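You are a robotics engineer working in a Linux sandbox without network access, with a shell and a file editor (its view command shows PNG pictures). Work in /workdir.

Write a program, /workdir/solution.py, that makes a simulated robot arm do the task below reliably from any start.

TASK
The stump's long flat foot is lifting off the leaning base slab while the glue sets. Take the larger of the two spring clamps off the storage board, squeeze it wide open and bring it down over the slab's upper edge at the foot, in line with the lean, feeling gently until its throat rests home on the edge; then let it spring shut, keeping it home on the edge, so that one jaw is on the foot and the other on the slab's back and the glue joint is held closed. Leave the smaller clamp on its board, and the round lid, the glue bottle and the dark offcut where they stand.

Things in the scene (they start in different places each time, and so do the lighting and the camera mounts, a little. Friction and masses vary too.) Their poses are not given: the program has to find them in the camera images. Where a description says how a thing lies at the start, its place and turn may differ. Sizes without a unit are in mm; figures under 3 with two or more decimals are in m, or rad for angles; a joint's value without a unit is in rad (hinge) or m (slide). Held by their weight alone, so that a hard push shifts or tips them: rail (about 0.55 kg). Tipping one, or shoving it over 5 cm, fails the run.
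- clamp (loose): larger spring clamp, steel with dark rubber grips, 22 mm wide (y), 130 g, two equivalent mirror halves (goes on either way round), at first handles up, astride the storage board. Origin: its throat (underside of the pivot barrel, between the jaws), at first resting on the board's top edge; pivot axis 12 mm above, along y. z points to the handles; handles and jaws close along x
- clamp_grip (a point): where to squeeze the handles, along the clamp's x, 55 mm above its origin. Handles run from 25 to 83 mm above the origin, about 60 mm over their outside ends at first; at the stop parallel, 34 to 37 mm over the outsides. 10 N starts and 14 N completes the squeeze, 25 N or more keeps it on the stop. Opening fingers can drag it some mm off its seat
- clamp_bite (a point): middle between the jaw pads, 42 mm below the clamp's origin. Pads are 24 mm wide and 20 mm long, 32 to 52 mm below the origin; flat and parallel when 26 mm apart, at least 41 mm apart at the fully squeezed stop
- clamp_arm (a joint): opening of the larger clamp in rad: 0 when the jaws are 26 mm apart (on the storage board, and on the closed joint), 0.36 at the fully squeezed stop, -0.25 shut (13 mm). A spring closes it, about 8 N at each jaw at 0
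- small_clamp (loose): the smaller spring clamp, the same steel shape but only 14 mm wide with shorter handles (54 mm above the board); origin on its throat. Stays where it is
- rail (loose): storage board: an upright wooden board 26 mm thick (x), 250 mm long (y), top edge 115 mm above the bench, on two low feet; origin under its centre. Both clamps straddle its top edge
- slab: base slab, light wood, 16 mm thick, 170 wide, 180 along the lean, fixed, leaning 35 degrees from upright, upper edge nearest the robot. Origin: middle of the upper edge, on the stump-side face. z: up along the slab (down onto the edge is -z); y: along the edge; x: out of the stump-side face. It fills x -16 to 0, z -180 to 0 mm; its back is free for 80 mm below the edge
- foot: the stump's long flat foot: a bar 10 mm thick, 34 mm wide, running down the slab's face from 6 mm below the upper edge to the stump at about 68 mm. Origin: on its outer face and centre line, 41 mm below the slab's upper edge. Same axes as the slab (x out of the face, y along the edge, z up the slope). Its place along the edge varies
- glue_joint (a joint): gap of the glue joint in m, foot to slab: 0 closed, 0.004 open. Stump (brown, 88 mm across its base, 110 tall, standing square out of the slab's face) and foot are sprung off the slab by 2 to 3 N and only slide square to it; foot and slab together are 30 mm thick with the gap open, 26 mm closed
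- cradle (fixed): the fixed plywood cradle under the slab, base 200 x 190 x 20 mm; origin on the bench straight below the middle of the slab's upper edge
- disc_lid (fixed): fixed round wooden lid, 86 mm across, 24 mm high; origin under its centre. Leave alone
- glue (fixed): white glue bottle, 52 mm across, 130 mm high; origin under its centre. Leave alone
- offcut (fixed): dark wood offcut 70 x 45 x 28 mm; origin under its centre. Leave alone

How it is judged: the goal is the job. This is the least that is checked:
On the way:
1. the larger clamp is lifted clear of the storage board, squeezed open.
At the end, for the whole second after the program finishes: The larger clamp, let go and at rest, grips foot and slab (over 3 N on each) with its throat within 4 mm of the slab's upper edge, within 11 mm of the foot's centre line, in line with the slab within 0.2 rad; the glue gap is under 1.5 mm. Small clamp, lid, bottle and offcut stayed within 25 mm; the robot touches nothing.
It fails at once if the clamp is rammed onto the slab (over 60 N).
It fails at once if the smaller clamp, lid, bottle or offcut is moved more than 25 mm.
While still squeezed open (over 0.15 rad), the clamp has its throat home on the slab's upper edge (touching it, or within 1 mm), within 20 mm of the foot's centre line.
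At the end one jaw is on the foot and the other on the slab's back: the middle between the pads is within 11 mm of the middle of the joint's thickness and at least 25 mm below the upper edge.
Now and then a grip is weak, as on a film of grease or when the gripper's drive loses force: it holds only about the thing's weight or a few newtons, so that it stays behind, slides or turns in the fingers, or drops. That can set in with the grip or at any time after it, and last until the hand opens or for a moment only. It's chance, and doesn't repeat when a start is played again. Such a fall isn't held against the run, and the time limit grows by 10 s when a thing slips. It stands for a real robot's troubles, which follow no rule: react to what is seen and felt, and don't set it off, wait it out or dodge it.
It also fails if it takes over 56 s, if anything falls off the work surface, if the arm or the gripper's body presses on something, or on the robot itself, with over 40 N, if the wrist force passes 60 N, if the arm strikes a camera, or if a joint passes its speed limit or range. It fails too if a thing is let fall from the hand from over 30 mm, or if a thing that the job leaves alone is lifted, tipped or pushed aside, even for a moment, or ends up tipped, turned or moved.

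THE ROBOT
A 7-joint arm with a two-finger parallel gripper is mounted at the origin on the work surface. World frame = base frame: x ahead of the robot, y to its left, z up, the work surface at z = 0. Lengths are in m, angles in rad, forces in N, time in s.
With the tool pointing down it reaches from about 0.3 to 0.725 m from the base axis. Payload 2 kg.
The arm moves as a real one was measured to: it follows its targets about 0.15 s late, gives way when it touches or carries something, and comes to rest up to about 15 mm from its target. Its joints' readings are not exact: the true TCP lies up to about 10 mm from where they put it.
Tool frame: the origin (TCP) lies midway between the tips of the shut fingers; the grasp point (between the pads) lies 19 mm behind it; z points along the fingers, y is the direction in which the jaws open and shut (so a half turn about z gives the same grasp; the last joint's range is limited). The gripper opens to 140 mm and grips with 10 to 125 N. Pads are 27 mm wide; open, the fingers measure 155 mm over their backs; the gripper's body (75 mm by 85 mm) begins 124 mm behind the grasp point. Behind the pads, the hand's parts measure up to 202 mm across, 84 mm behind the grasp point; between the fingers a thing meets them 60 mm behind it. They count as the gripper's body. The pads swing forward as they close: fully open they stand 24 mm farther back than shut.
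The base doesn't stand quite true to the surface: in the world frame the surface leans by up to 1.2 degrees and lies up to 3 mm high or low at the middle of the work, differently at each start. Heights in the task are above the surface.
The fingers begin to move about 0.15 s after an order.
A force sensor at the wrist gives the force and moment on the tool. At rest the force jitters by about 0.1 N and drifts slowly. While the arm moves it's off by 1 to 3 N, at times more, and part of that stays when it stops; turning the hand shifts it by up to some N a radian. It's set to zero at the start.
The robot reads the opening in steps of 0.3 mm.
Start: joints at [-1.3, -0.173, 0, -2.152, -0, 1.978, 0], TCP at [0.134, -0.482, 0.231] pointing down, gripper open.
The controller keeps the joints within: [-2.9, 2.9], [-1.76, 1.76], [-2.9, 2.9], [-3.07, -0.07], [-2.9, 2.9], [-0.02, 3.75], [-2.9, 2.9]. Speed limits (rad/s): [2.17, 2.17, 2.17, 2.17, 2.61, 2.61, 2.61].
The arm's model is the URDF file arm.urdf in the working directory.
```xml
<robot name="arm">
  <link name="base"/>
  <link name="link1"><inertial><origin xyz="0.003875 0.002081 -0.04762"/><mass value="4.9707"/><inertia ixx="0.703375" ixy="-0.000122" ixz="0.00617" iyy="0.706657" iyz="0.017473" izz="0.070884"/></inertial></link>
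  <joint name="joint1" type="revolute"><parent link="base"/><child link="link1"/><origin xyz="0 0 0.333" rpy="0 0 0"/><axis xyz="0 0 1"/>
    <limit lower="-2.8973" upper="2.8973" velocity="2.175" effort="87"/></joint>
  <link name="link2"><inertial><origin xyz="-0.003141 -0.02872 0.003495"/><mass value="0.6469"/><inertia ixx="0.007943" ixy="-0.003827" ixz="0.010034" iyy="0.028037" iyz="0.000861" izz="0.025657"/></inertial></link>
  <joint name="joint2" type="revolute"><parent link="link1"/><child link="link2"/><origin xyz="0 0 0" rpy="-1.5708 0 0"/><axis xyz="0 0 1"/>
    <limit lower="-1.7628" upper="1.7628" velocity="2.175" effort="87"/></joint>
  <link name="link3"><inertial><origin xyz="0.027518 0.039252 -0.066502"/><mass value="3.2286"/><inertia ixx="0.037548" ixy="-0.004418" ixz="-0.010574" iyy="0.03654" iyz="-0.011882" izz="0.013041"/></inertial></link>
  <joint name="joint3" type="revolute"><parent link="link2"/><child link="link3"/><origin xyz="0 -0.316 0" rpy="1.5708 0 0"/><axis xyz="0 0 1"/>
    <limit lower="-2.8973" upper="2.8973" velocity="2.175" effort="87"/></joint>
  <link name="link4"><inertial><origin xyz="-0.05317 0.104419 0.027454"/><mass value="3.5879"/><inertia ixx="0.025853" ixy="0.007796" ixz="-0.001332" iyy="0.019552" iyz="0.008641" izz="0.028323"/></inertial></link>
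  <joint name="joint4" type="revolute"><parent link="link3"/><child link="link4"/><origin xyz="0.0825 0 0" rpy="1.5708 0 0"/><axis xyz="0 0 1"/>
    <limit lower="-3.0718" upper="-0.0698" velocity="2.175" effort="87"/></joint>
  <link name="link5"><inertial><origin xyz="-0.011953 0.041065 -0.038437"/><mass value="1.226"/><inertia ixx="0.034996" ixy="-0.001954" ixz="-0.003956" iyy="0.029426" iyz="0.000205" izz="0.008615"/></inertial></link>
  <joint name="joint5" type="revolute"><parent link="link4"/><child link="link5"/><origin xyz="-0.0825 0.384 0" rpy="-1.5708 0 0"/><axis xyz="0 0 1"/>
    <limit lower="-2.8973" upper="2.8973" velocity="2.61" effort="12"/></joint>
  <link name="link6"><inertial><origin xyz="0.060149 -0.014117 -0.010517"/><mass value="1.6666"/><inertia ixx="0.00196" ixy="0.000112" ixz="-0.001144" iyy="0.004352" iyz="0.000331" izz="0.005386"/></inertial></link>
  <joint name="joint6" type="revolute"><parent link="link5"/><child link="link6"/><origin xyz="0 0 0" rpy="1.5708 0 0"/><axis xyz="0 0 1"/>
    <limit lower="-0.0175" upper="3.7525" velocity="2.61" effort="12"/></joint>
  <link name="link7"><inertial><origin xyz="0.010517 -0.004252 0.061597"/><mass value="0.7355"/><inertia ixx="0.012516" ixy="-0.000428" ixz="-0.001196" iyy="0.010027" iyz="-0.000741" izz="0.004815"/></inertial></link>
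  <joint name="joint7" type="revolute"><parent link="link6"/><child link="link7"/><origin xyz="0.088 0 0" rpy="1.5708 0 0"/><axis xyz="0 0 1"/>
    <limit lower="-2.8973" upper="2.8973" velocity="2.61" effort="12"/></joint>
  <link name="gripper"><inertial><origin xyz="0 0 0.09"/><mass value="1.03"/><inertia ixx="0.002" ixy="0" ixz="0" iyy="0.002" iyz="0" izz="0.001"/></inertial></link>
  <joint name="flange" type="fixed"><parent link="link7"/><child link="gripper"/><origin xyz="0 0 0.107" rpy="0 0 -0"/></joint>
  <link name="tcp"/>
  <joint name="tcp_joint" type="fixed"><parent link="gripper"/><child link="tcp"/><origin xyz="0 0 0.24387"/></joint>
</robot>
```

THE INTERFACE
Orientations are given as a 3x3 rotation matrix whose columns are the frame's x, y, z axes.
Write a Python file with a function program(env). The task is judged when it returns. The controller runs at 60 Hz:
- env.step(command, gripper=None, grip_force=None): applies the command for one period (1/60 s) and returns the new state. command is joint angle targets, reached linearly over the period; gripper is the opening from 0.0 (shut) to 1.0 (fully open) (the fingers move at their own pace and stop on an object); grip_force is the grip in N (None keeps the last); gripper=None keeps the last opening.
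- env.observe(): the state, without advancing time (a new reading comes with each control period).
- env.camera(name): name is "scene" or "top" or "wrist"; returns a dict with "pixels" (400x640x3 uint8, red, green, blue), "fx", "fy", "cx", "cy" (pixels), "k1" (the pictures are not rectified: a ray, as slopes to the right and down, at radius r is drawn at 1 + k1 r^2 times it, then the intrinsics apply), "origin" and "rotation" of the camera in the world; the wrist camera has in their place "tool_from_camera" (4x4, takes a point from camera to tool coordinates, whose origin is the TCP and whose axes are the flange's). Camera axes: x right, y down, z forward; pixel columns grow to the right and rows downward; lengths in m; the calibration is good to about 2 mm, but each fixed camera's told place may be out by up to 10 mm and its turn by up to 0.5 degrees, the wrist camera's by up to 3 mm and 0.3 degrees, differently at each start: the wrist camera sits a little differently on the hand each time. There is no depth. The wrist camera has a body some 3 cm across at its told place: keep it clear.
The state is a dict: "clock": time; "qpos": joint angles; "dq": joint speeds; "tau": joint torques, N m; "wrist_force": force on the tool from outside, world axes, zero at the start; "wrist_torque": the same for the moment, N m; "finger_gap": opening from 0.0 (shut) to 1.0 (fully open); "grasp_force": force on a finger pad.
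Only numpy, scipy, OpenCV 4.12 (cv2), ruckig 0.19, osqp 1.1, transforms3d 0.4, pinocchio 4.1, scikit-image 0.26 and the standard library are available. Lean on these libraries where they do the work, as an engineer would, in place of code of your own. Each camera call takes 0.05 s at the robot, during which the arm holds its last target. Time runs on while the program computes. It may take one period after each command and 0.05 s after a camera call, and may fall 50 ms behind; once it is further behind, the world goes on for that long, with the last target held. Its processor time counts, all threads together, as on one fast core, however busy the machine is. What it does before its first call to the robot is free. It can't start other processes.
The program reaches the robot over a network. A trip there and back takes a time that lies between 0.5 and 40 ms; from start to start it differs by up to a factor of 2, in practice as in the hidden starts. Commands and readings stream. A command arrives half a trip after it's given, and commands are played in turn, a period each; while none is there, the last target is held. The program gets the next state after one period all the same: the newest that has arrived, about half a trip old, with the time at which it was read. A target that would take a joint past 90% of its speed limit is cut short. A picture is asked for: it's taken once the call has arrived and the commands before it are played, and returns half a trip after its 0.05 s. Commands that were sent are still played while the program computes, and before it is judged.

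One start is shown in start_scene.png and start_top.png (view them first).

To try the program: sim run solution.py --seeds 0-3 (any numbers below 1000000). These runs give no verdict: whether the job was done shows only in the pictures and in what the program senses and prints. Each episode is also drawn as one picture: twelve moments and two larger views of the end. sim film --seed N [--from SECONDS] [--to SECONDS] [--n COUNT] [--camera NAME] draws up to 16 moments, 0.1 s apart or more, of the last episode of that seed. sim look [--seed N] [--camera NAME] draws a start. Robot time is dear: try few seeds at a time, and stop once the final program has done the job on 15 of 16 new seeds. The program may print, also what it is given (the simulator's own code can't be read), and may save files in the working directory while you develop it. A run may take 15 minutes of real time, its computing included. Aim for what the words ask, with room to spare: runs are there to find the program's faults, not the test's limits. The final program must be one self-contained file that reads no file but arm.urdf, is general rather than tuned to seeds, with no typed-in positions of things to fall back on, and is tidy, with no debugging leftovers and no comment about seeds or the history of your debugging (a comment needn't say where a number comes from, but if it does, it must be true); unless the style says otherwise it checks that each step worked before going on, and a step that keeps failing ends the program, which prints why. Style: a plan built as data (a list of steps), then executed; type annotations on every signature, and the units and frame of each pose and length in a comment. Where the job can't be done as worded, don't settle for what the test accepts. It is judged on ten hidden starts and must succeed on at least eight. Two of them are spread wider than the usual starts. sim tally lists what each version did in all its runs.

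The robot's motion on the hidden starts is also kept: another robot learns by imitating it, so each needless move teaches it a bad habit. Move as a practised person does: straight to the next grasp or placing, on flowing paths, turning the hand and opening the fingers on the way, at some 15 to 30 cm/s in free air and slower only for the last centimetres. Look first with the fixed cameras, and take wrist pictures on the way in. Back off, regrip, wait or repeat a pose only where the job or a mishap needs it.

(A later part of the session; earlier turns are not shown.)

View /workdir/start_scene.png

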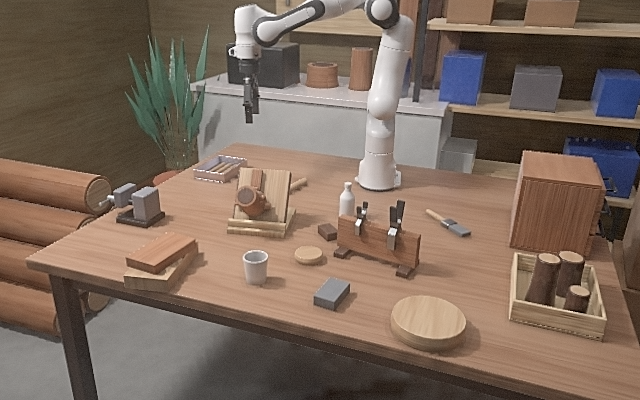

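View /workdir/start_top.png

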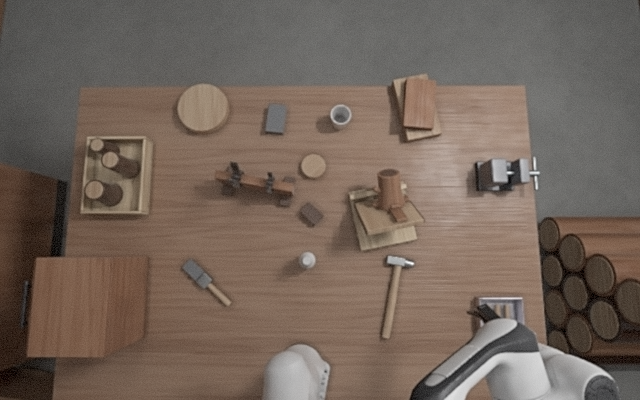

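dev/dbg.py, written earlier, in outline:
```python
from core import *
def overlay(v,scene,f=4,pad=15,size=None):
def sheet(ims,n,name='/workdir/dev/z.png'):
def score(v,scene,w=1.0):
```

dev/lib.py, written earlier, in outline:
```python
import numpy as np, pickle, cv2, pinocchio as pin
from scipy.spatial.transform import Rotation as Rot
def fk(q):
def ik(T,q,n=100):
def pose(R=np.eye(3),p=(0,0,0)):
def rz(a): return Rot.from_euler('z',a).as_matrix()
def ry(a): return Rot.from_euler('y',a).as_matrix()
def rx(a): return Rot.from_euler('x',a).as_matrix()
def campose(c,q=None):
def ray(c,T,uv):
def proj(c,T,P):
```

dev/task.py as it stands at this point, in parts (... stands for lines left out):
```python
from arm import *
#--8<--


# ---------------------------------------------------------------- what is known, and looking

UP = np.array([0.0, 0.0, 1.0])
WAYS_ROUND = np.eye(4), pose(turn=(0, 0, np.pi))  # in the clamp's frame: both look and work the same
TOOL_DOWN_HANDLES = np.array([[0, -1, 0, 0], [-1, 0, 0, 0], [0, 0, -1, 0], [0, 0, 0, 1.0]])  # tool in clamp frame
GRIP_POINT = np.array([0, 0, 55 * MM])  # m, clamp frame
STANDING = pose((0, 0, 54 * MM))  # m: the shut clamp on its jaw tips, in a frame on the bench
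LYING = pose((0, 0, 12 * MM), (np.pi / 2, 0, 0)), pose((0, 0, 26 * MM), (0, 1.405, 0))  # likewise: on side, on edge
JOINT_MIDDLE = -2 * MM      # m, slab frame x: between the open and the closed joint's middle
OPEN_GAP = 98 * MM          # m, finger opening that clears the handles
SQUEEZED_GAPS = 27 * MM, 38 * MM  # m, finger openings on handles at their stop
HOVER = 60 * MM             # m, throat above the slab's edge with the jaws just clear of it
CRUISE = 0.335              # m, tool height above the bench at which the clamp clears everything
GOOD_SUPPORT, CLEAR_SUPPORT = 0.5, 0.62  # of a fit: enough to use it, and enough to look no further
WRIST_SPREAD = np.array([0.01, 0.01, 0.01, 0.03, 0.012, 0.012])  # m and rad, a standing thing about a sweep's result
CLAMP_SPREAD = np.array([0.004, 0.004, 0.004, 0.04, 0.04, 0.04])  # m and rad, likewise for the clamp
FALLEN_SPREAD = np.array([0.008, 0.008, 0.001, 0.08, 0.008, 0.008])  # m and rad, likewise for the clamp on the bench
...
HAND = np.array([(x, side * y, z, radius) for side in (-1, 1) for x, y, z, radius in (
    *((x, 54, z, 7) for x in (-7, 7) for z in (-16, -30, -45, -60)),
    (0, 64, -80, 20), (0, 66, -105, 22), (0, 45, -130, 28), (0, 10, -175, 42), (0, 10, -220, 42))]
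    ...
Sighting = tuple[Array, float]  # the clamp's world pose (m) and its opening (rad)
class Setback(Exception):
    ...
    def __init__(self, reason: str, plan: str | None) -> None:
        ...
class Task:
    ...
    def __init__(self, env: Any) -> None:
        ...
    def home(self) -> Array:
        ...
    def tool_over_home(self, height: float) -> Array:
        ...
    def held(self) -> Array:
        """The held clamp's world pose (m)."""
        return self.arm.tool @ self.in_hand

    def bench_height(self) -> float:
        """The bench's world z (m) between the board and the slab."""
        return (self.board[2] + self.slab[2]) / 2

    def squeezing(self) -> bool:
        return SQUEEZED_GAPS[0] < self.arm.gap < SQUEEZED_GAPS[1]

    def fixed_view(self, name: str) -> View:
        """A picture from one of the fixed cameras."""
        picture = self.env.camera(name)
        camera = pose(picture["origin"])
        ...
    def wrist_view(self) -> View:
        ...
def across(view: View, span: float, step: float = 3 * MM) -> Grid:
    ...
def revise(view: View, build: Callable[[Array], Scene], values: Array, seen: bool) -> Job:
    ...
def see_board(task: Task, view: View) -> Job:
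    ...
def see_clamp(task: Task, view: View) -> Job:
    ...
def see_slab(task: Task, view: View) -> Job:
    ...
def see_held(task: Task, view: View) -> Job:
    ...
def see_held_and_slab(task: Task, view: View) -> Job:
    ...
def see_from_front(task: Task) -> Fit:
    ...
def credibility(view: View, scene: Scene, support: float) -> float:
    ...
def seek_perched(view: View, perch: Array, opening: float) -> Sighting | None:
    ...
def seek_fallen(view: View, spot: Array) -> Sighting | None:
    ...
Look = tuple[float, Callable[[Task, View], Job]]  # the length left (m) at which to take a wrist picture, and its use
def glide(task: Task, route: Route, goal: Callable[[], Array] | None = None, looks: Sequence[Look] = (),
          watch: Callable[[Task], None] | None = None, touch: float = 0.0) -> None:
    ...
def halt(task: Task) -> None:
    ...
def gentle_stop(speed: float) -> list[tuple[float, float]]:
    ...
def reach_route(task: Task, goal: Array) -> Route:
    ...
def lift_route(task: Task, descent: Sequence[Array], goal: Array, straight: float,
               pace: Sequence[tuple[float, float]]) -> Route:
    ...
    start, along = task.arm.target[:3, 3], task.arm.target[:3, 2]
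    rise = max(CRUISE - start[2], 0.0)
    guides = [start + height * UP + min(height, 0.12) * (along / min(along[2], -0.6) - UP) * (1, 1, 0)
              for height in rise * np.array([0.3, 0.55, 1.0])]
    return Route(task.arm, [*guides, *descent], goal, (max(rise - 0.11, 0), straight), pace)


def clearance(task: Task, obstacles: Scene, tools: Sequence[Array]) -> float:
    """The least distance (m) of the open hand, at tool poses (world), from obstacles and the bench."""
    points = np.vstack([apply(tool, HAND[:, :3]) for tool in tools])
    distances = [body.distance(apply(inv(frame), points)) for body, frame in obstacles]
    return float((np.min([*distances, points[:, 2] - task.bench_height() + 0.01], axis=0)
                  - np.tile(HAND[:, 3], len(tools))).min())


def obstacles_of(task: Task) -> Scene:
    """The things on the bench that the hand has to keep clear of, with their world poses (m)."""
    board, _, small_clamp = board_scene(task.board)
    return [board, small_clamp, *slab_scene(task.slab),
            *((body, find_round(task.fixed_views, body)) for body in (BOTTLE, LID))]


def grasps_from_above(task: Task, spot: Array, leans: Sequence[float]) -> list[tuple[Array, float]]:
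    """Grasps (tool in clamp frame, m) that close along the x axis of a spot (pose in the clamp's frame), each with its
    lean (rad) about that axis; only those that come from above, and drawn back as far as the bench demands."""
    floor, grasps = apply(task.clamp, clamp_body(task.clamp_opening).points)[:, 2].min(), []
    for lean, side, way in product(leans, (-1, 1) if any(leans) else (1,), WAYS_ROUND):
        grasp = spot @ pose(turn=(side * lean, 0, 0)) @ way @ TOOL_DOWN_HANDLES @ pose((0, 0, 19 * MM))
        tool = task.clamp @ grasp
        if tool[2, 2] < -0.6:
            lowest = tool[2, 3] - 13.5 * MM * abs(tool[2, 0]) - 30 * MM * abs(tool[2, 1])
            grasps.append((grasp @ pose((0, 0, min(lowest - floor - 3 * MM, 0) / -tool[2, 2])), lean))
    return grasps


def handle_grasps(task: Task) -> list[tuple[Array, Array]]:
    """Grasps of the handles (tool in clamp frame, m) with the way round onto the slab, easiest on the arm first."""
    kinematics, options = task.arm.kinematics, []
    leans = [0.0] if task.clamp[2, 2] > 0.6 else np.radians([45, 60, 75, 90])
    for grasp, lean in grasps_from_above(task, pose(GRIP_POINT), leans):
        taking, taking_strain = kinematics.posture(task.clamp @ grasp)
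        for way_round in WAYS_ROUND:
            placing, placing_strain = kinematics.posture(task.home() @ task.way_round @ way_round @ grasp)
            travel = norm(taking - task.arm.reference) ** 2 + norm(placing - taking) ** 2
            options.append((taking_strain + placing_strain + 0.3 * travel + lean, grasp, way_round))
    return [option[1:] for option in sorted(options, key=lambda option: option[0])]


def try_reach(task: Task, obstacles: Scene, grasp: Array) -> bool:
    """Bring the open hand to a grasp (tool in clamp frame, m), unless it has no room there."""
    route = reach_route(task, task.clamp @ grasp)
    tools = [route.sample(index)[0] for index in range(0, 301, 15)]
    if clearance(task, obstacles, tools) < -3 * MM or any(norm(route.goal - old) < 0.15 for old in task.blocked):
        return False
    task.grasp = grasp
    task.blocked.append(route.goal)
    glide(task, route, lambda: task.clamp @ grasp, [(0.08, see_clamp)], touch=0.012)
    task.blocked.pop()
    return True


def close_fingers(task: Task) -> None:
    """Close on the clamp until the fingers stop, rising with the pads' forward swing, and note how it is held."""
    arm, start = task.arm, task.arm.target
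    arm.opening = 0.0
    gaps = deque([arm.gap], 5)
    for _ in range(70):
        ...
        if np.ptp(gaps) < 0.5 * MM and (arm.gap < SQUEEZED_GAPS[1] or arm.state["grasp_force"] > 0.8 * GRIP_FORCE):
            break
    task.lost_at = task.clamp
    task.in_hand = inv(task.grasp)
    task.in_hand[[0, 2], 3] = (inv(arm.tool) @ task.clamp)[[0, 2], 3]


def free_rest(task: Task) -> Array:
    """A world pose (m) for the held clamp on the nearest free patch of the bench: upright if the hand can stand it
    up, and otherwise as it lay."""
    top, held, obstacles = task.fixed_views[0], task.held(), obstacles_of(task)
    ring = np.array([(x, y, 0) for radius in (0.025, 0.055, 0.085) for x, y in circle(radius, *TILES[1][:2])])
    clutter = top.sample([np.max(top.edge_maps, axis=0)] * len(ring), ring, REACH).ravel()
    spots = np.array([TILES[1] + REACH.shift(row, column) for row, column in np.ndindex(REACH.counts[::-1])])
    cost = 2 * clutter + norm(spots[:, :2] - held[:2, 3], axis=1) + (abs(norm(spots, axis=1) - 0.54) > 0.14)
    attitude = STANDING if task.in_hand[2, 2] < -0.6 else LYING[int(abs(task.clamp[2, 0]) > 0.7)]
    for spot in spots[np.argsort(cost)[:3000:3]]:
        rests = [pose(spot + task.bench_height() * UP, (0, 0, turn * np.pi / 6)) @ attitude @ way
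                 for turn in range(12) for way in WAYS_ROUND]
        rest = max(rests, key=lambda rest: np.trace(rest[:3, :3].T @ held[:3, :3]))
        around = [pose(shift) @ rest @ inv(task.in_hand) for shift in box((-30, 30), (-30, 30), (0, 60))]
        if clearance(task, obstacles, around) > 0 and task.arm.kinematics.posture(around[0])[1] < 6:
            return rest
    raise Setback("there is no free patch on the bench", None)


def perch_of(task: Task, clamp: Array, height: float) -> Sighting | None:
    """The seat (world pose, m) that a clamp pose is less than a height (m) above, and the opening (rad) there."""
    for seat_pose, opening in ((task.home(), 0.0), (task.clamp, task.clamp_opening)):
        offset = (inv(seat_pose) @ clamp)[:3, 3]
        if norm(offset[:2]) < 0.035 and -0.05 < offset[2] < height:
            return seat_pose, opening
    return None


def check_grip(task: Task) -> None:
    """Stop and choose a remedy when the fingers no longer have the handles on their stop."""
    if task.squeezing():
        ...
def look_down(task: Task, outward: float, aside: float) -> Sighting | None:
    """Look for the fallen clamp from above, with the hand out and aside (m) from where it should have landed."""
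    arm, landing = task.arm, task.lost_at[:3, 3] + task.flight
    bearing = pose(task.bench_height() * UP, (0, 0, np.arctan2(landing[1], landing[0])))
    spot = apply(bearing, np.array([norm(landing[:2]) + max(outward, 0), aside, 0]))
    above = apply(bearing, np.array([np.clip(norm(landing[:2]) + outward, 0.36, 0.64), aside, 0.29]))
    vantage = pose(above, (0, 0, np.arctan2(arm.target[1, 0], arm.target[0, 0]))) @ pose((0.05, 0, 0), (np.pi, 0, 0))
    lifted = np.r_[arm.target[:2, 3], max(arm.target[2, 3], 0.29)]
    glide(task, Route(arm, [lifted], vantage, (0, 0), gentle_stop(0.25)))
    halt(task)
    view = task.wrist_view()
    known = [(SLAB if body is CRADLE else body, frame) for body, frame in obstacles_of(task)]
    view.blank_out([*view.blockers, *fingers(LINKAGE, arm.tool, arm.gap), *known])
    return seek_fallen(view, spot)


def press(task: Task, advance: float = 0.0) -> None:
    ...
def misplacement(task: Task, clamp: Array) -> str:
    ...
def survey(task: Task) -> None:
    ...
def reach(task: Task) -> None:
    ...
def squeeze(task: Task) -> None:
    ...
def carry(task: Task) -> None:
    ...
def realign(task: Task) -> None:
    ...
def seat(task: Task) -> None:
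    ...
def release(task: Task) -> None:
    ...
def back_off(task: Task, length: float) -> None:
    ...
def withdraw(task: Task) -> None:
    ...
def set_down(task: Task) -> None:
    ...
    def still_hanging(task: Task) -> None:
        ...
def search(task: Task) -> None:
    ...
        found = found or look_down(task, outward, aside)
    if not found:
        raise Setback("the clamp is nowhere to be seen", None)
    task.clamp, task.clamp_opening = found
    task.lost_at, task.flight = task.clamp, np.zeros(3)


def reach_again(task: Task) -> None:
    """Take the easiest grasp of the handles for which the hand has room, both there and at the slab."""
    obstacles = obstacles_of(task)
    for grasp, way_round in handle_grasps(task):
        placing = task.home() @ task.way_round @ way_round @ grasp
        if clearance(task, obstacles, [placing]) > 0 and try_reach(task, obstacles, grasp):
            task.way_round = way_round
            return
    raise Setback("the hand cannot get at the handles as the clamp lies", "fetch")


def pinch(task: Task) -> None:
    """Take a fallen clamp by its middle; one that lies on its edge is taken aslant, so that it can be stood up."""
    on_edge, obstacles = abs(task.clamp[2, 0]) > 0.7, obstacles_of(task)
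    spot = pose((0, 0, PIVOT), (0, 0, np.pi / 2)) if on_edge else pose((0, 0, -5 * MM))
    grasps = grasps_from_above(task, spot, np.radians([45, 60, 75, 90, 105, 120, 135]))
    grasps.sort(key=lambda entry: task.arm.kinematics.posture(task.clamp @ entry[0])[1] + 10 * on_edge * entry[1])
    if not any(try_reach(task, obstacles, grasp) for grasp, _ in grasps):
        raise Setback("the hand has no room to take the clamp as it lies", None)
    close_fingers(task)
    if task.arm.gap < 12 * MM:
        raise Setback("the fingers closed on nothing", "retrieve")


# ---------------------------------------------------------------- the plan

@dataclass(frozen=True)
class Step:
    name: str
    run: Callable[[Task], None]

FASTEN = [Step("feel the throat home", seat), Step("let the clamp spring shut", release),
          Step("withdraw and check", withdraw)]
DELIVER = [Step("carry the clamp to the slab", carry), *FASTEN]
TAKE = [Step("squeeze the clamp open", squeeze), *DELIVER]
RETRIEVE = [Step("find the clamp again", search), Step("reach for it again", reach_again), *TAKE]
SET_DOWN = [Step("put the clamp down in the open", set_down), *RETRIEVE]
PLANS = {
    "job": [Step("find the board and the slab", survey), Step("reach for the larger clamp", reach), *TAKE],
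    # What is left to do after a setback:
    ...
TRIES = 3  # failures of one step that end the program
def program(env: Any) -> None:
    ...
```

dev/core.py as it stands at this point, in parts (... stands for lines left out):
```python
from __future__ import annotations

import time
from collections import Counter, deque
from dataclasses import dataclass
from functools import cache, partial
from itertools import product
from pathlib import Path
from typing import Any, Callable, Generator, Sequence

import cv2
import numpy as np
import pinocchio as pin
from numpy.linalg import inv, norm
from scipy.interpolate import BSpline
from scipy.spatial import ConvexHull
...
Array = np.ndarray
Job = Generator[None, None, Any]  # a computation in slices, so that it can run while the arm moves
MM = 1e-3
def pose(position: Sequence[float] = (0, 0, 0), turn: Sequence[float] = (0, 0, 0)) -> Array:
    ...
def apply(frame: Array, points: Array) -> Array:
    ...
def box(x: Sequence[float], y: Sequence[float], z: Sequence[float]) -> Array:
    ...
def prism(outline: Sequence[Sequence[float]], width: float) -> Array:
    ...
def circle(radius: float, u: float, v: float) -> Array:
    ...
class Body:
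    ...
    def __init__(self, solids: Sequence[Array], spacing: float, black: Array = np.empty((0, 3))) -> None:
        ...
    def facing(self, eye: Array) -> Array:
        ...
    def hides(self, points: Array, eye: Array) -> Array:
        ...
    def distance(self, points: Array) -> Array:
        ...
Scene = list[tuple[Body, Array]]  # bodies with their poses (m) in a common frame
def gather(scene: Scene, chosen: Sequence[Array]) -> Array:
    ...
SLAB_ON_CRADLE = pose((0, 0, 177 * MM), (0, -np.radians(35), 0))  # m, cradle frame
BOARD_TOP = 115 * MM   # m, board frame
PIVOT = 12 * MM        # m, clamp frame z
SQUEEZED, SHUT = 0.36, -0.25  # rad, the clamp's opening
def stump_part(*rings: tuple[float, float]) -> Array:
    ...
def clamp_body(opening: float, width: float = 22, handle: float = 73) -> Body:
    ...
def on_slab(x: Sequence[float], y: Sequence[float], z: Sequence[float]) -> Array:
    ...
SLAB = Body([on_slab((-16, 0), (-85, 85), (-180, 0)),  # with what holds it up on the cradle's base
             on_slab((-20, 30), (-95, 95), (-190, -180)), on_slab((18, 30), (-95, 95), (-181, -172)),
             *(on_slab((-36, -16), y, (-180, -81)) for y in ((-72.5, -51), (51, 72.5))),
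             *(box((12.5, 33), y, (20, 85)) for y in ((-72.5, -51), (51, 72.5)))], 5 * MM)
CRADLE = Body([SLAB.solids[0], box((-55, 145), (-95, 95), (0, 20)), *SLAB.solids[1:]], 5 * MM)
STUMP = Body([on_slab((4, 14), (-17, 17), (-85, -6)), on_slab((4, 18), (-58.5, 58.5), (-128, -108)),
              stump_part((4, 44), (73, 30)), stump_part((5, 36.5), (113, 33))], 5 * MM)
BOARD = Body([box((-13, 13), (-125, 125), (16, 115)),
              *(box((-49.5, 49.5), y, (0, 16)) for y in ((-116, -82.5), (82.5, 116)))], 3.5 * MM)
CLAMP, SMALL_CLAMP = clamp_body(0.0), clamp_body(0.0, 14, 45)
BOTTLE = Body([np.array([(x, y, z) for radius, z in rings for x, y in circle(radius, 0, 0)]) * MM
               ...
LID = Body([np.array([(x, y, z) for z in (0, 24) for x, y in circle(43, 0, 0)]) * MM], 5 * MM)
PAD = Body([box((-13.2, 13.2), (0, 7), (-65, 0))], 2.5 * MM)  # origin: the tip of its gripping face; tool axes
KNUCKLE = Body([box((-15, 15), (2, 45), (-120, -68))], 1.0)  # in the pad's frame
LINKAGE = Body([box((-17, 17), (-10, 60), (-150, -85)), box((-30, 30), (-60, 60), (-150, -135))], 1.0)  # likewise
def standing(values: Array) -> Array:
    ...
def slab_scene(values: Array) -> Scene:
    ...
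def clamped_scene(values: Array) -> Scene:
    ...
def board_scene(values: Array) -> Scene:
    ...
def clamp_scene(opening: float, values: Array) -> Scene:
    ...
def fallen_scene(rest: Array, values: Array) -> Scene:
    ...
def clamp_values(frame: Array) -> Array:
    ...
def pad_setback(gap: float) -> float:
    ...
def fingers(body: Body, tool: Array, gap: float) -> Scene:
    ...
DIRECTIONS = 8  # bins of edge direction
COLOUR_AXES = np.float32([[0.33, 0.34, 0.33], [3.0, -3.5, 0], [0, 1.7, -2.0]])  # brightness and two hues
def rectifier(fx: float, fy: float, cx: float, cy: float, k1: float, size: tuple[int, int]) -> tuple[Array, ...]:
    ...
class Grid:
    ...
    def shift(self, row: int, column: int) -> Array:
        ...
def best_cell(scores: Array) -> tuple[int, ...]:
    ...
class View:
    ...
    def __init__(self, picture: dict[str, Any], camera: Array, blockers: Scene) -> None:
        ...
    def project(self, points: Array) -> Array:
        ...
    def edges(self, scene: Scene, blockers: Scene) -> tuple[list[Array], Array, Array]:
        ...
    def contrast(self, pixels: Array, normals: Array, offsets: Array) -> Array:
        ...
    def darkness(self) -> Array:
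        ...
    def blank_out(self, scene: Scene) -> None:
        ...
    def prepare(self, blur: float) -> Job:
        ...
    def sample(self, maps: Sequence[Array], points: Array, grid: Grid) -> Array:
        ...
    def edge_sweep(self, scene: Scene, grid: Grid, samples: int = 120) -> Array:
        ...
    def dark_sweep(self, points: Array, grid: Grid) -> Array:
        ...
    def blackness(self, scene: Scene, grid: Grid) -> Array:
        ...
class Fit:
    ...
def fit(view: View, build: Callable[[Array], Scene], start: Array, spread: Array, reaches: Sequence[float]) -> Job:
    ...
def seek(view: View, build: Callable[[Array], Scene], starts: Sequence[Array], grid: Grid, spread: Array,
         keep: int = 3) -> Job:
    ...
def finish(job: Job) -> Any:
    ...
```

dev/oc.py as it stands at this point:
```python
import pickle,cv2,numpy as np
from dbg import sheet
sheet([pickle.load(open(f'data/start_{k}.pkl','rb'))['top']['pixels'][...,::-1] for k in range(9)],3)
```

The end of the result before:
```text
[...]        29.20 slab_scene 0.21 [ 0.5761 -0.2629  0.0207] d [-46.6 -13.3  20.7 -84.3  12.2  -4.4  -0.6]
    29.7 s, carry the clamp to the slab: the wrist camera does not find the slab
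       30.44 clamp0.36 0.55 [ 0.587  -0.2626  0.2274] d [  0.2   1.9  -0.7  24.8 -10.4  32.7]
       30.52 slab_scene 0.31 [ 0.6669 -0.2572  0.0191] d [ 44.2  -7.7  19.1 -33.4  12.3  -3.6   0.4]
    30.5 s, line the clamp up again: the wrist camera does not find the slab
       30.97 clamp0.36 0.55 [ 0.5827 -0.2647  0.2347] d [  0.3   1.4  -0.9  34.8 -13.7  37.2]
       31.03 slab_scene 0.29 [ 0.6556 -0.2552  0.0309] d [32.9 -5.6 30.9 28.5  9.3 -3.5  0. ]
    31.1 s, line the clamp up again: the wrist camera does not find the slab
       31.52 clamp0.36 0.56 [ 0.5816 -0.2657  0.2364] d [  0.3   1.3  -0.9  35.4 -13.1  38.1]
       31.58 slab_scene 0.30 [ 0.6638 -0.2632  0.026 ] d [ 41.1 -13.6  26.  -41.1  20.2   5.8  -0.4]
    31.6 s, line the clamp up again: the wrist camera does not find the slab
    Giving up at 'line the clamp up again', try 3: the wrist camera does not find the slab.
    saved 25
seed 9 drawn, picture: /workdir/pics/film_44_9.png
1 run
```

```bash
cd /workdir/dev; python - <<'E'
import pickle
from dbg import *
L=pickle.load(open('data/run_25.pkl','rb'))
sheet([L['pics'][i][1]['pixels'][...,::-1] for i in (6,7,8,9,10,11)],3)
E
cd ..; sim film --seed 9 --from 10 --to 31 --n 16
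```

View /workdir/dev/z.png

View /workdir/pics/film_44_9.png

```text
picture: /workdir/pics/part_1_9.png
```

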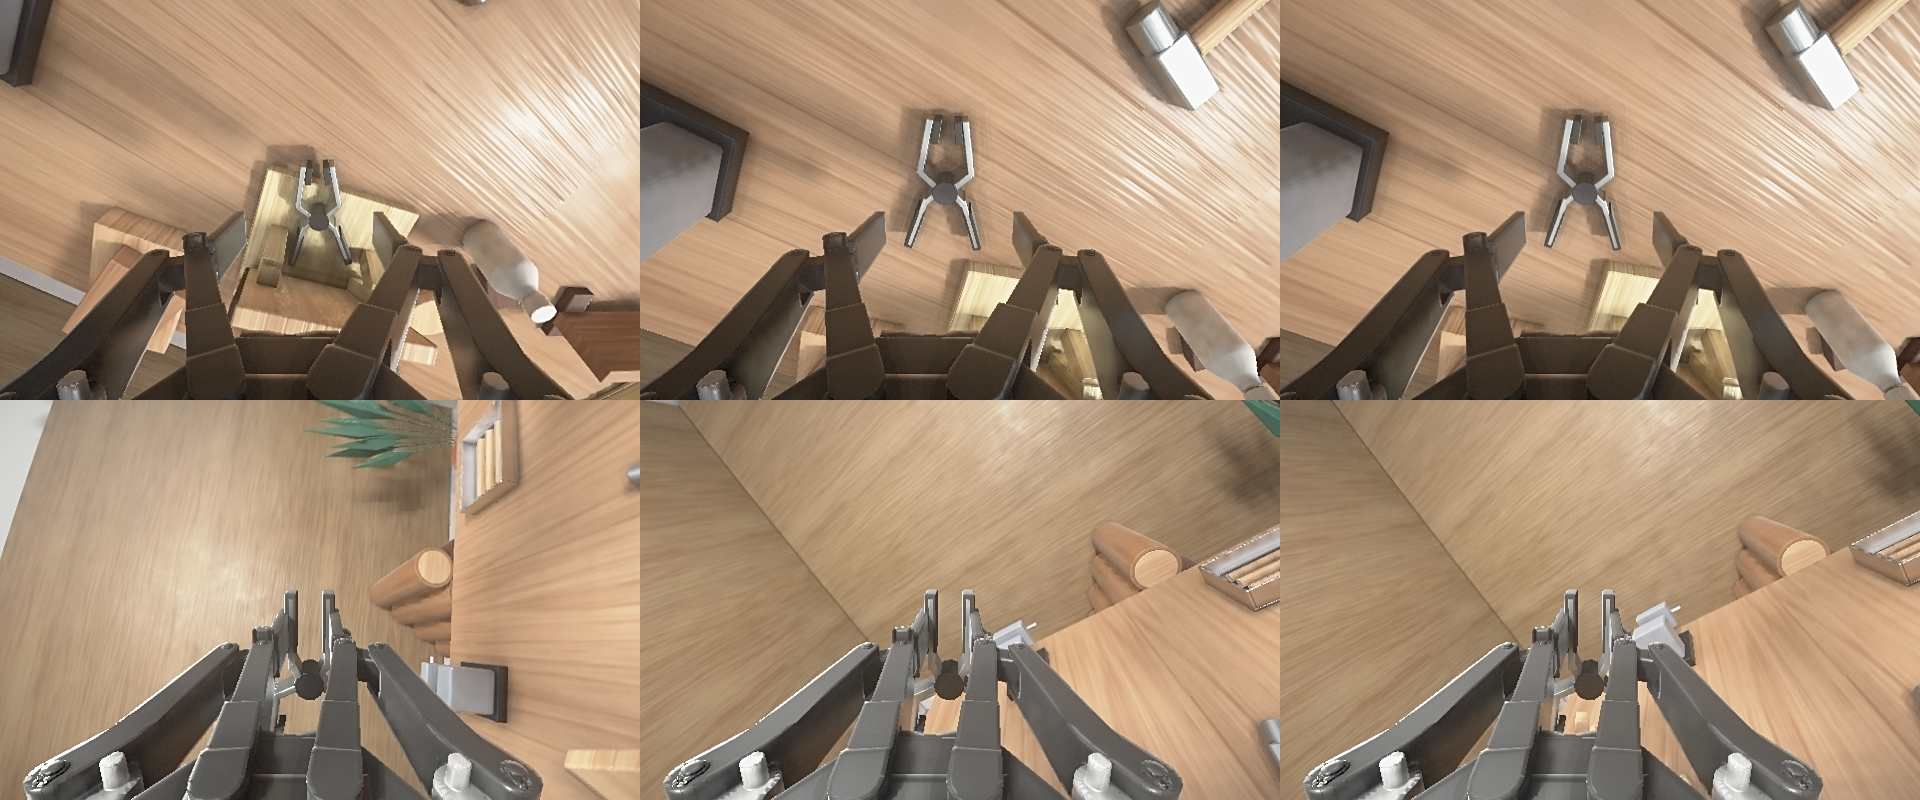

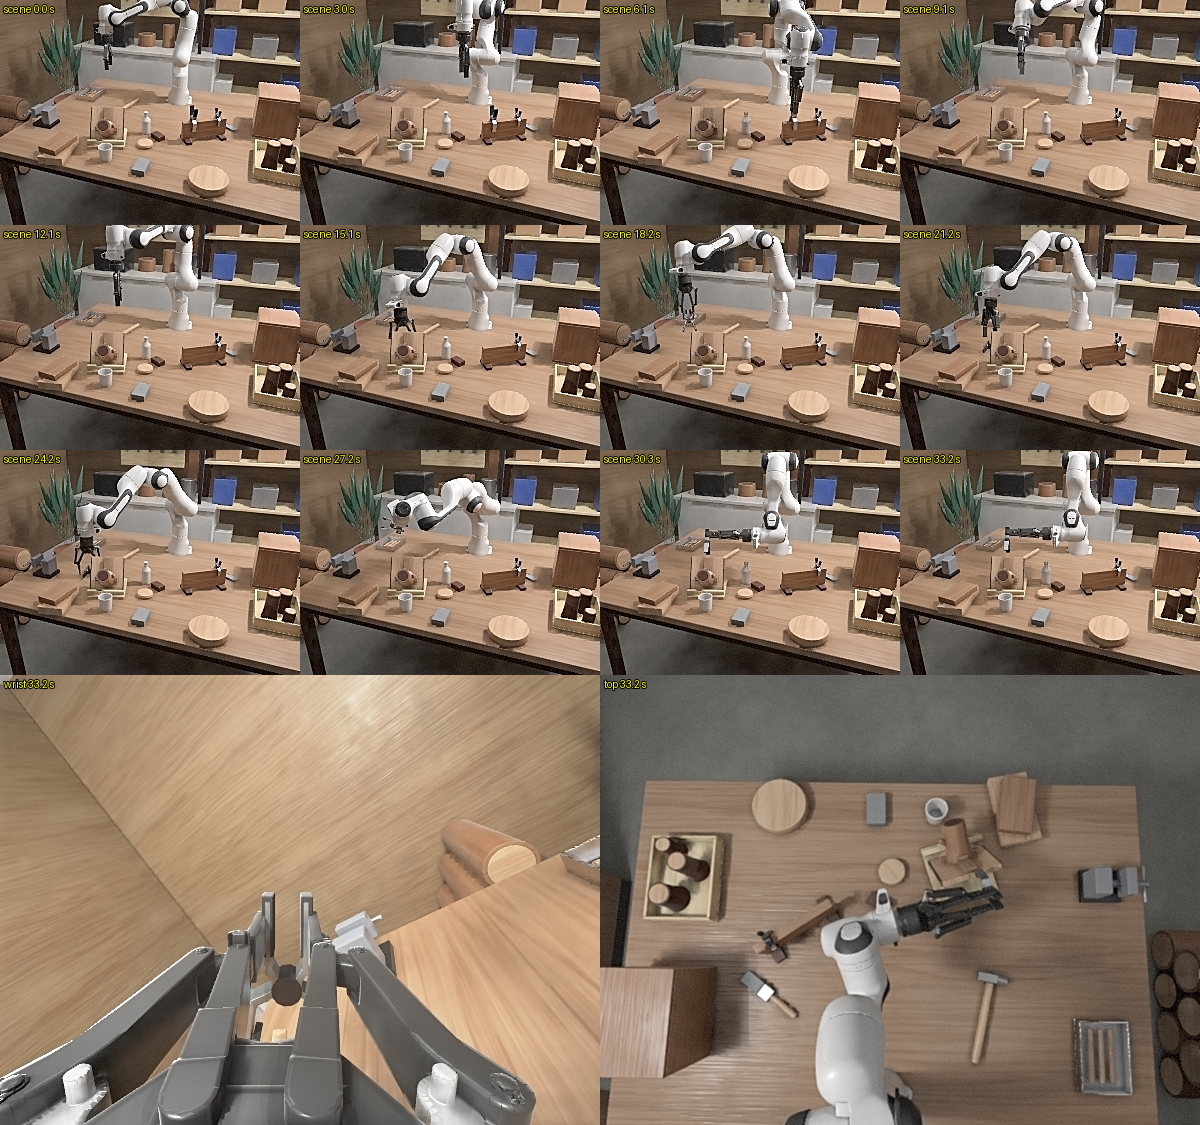

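```bash
cd /workdir/dev; export OMP_NUM_THREADS=1 OPENBLAS_NUM_THREADS=1; python - <<'E'
def rep(a,b):
    global s
    assert s.count(a)>=1,a
    s=s.replace(a,b)
def between(a,b,new):
    global s
    i=s.index(a);j=s.index(b);s=s[:i]+new+s[j:]
s=open('task.py').read()
between("def grasps_from_above","def try_reach",'''def handle_grasps(task: Task) -> list[tuple[Array, Array]]:
    """Grasps of the handles (tool in clamp frame, m) with the way round onto the slab, easiest on the arm first."""
    kinematics, options = task.arm.kinematics, []
    for way, way_round in product(WAYS_ROUND, WAYS_ROUND):
        grasp = pose(GRIP_POINT) @ way @ HAND_FROM_ABOVE
        taking, taking_strain = kinematics.posture(task.clamp @ grasp)
        placing, placing_strain = kinematics.posture(task.home() @ task.way_round @ way_round @ grasp)
        travel = norm(taking - task.arm.reference) ** 2 + norm(placing - taking) ** 2
        options.append((taking_strain + placing_strain + 0.3 * travel, grasp, way_round))
    return [option[1:] for option in sorted(options, key=lambda option: option[0])]


def middle_grasps(clamp: Array, leans: Sequence[float]) -> list[Array]:
    """Grasps (tool in clamp frame, m) of the middle of a shut clamp at a world pose (m), leaning away from its handles
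    by the given angles (degrees): those that come from above, drawn back as far as the bench demands."""
    middle = pose((0, 0, PIVOT), (0, 0, np.pi / 2)) if abs(clamp[2, 0]) > 0.7 else pose((0, 0, -3 * MM))
    floor, grasps = apply(clamp, clamp_body(SHUT).points)[:, 2].min(), []
    for lean, side, way in product(np.radians(leans), (-1, 1), WAYS_ROUND):
        grasp = middle @ pose(turn=(side * lean, 0, 0)) @ way @ HAND_FROM_ABOVE
        tool = clamp @ grasp
        if tool[2, 2] < -0.6:
            lowest = tool[2, 3] - 13.5 * MM * abs(tool[2, 0]) - 30 * MM * abs(tool[2, 1])
            grasps.append(grasp @ pose((0, 0, min(lowest - floor - 3 * MM, 0) / -tool[2, 2])))
    return grasps


''')
rep('''TOOL_DOWN_HANDLES = np.array([[0, -1, 0, 0], [-1, 0, 0, 0], [0, 0, -1, 0], [0, 0, 0, 1.0]])  # tool in clamp frame
''','''# m, clamp frame: the tool pointing along -z and closing along x, with its grasp point on the origin.
HAND_FROM_ABOVE = np.array([[0, -1, 0, 0], [-1, 0, 0, 0], [0, 0, -1, -19 * MM], [0, 0, 0, 1]])
''')
between("def free_rest","def perch_of",'''def free_rest(task: Task) -> Array:
    """A world pose (m) for the held clamp on the nearest free patch of the bench: upright if the hand can stand it
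    up, and otherwise lying so that the next grasp can."""
    top, held, obstacles = task.fixed_views[0], task.held(), obstacles_of(task)
    ring = np.array([(x, y, 0) for radius in (0.025, 0.055, 0.085) for x, y in circle(radius, *TILES[1][:2])])
    clutter = top.sample([np.max(top.edge_maps, axis=0)] * len(ring), ring, REACH)[::3, ::3].ravel()
    spots = np.array([TILES[1] + REACH.shift(3 * row, 3 * column) for row, column in np.ndindex(41, 22)])
    cost = 2 * clutter + norm(spots[:, :2] - held[:2, 3], axis=1) + (abs(norm(spots, axis=1) - 0.52) > 0.1)
    upright = task.in_hand[2, 2] < -0.6
    attitudes = [pose(turn=(0, 0, turn * np.pi / 6)) @ (STANDING if upright else LYING[int(abs(held[2, 0]) > 0.7)]) @ way
                 for turn in range(12) for way in WAYS_ROUND]
    attitudes.sort(key=lambda attitude: -np.trace(attitude[:3, :3].T @ held[:3, :3]))

    def easy(tool: Array) -> bool:
        around = [pose(shift) @ tool for shift in box((-30, 30), (-30, 30), (0, 60))]
        return tool[2, 2] < -0.6 and clearance(task, obstacles, around) > 0 and task.arm.kinematics.posture(tool)[1] < 4

    for spot, attitude in product(spots[np.argsort(cost)[:60]], attitudes):
        rest = pose(spot + task.bench_height() * UP) @ attitude
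        grasps = [pose(GRIP_POINT) @ way @ HAND_FROM_ABOVE for way in WAYS_ROUND] if upright else middle_grasps(rest, [45])
        if easy(rest @ inv(task.in_hand)) and any(easy(rest @ grasp) for grasp in grasps):
            return rest
    raise Setback("there is no free patch on the bench", None)


''')
between("def reach_again(","# ---------------------------------------------------------------- the plan",'''def reach_again(task: Task) -> None:
    """Bring the open fingers down around the handles of the clamp, if it is upright and the hand has room."""
    if task.clamp[2, 2] < 0.6:
        raise Setback("the clamp is lying down", "fetch")
    for grasp, way_round in handle_grasps(task):
        if try_reach(task, grasp):
            task.way_round = way_round
            return
    raise Setback("the hand cannot get at the handles", "fetch")


def pinch(task: Task) -> None:
    """Take a fallen clamp by its middle: if there is room, aslant from the handles' side so as to stand it up."""
    def effort(grasp: Array) -> float:
        return task.arm.kinematics.posture(task.clamp @ grasp)[1] + 6 * (grasp[2, 2] > -0.6)

    if not any(try_reach(task, grasp) for grasp in sorted(middle_grasps(task.clamp, range(45, 136, 15)), key=effort)):
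        raise Setback("the hand has no room to take the clamp as it lies", None)
    close_fingers(task)
    if task.arm.gap < 12 * MM:
        raise Setback("the fingers closed on nothing", "retrieve")


''')
rep("def try_reach(task: Task, obstacles: Scene, grasp: Array)","def try_reach(task: Task, grasp: Array)")
between("def obstacles_of","def handle_grasps","")
rep('''    def squeezing(self) -> bool:
''','''    @cached_property
    def bystanders(self) -> Scene:
        """The bottle and the lid with their world poses (m)."""
        return [(body, find_round(self.fixed_views, body)) for body in (BOTTLE, LID)]

    def obstacles(self) -> Scene:
        """The things that the hand has to keep clear of, with their world poses (m)."""
        board, _, small_clamp = board_scene(self.board)
        return [board, small_clamp, *slab_scene(self.slab), *self.bystanders]

    def squeezing(self) -> bool:
        """Whether the fingers have the handles on their stop."""
''')
rep("def clearance(task: Task, obstacles: Scene, tools","def clearance(task: Task, tools")
rep("for body, frame in obstacles]","for body, frame in task.obstacles()]")
rep("clearance(task, obstacles, ","clearance(task, ")
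rep("top, held, obstacles = task.fixed_views[0], task.held(), obstacles_of(task)","top, held = task.fixed_views[0], task.held()")
rep("obstacles_of(task)","task.obstacles()")
rep("TRIES = 3 ","TRIES = 4 ")
open('task.py','w').write(s)
s=open('core.py').read()
rep("import cache, partial","import cache, cached_property, partial")
open('core.py','w').write(s)
E
cat > tr.py <<'E'
import lib,pickle,sys
from dbg import *
from task import *
import task as TK, find as F
F.DBG=lambda *a:0
rng=np.random.default_rng(0)
class Stop(Exception): pass
for k in range(16):
    d=pickle.load(open(f'data/start_{k}.pkl','rb'))
    class E:
        def observe(s): return dict(qpos=np.array([-1.3,-.173,0,-2.152,0,1.978,0]),finger_gap=1.)
        def camera(s,n): return d[n]
    t=Task(E());survey(t);a=t.arm;o=[]
    def put(T): q=a.kinematics.posture(T)[0];a.target=T;a.aim=a.reference=a.posture=q;a.state=dict(a.state,qpos=q)
    worst=[0]
    def gl(task,route,*x,**kw):
        q=a.aim;e=0
        for i in range(0,301,3):
            T,p=route.sample(i);q=a.kinematics.solve(T,q,p,rounds=3);e=max(e,norm(a.kinematics.tool(q)-T))
        worst[0]=max(worst[0],e);worst.append(route.times[-1]);a.target=route.goal;a.aim=a.reference=q;a.posture=p;a.state=dict(a.state,qpos=q)
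    TK.glide=gl
    def cf(task): task.in_hand=inv(task.grasp);a.state=dict(a.state,finger_gap=.37)
    TK.close_fingers=cf
    B,H=t.clamp[:3,3].copy(),t.home()[:3,3]-(.04,0,0)
    for rep in range(3):
        for _ in range(200):
            p=B+rng.uniform(0,1.1)*(H-B)+rng.normal(0,.04,3);p[2]=0
            c=pose(p,(0,0,rng.uniform(0,6.28)))@LYING[int(rep==2)]
            pts=apply(c,clamp_body(SHUT).points)
            if min(b.distance(apply(inv(f),pts)).min() for b,f in t.obstacles())>0: break
        t.clamp=c;t.clamp_opening=SHUT;t.blocked=[];worst[:]=[0]
        put(pose((p[0]-.08,p[1],.29),(0,0,1.57))@pose(turn=(np.pi,0,0)));n=0;t0=time.process_time()
        try:
            while t.clamp[2,2]<.6 and n<4:
                pinch(t);set_down(t);n+=1;a.target=a.target@pose((0,0,-.08));gl(t,Route(a,[],a.target,(0,0),[(0,.1),(1,.1)]))
            reach_again(t);cf(t);t.slab_seen=True;carry(t);r='ok'
        except Setback as e: r=str(e)[:22]
        o.append(f'{n} {r} err {worst[0]:.3f} T {sum(worst[1:]):.0f} cpu {time.process_time()-t0:.1f}')
    print(k,' | '.join(o))
E
python tr.py
```

```text
0 0 the hand has no room t err 0.000 T 0 cpu 0.2 | 2 ok err 0.000 T 20 cpu 0.3 | 1 ok err 0.000 T 13 cpu 0.2
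1 1 ok err 0.128 T 14 cpu 0.2 | 2 ok err 0.000 T 21 cpu 0.3 | 1 ok err 0.091 T 15 cpu 0.2
2 2 ok err 0.000 T 21 cpu 0.3 | 0 the hand has no room t err 0.000 T 0 cpu 0.2 | 1 ok err 0.051 T 15 cpu 0.2
3 1 ok err 0.125 T 14 cpu 0.2 | 1 ok err 0.153 T 15 cpu 0.2 | 0 the hand has no room t err 0.000 T 0 cpu 0.2
4 1 ok err 0.009 T 16 cpu 0.2 | 1 ok err 0.000 T 14 cpu 0.2 | 2 ok err 0.002 T 24 cpu 0.3
5 2 ok err 0.003 T 19 cpu 0.3 | 2 ok err 0.000 T 20 cpu 0.3 | 2 ok err 0.000 T 23 cpu 0.3
6 0 the hand has no room t err 0.000 T 0 cpu 0.2 | 2 ok err 0.001 T 20 cpu 0.3 | 2 ok err 0.001 T 22 cpu 0.3
7 0 the hand has no room t err 0.000 T 0 cpu 0.2 | 0 the hand has no room t err 0.000 T 0 cpu 0.2 | 0 the hand has no room t err 0.000 T 0 cpu 0.1
8 1 ok err 0.066 T 14 cpu 0.2 | 1 ok err 0.000 T 13 cpu 0.2 | 2 ok err 0.000 T 20 cpu 0.3
9 0 the hand has no room t err 0.000 T 0 cpu 0.2 | 1 ok err 0.000 T 13 cpu 0.2 | 2 ok err 0.000 T 23 cpu 0.3
10 1 ok err 0.122 T 14 cpu 0.2 | 2 ok err 0.000 T 20 cpu 0.3 | 0 the hand has no room t err 0.000 T 0 cpu 0.1
11 1 ok err 0.036 T 16 cpu 0.2 | 1 ok err 0.007 T 17 cpu 0.3 | 2 ok err 0.110 T 23 cpu 0.4
12 1 ok err 0.001 T 14 cpu 0.2 | 2 ok err 0.001 T 22 cpu 0.3 | 2 ok err 0.000 T 20 cpu 0.3
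13 1 ok err 0.008 T 14 cpu 0.2 | 2 ok err 0.000 T 21 cpu 0.3 | 2 ok err 0.001 T 24 cpu 0.4
14 2 ok err 0.038 T 21 cpu 0.4 | 2 ok err 0.000 T 22 cpu 0.4 | 0 the hand has no room t err 0.000 T 0 cpu 0.1
15 1 ok err 0.000 T 13 cpu 0.2 | 2 ok err 0.082 T 20 cpu 0.3 | 2 ok err 0.000 T 22 cpu 0.3
```

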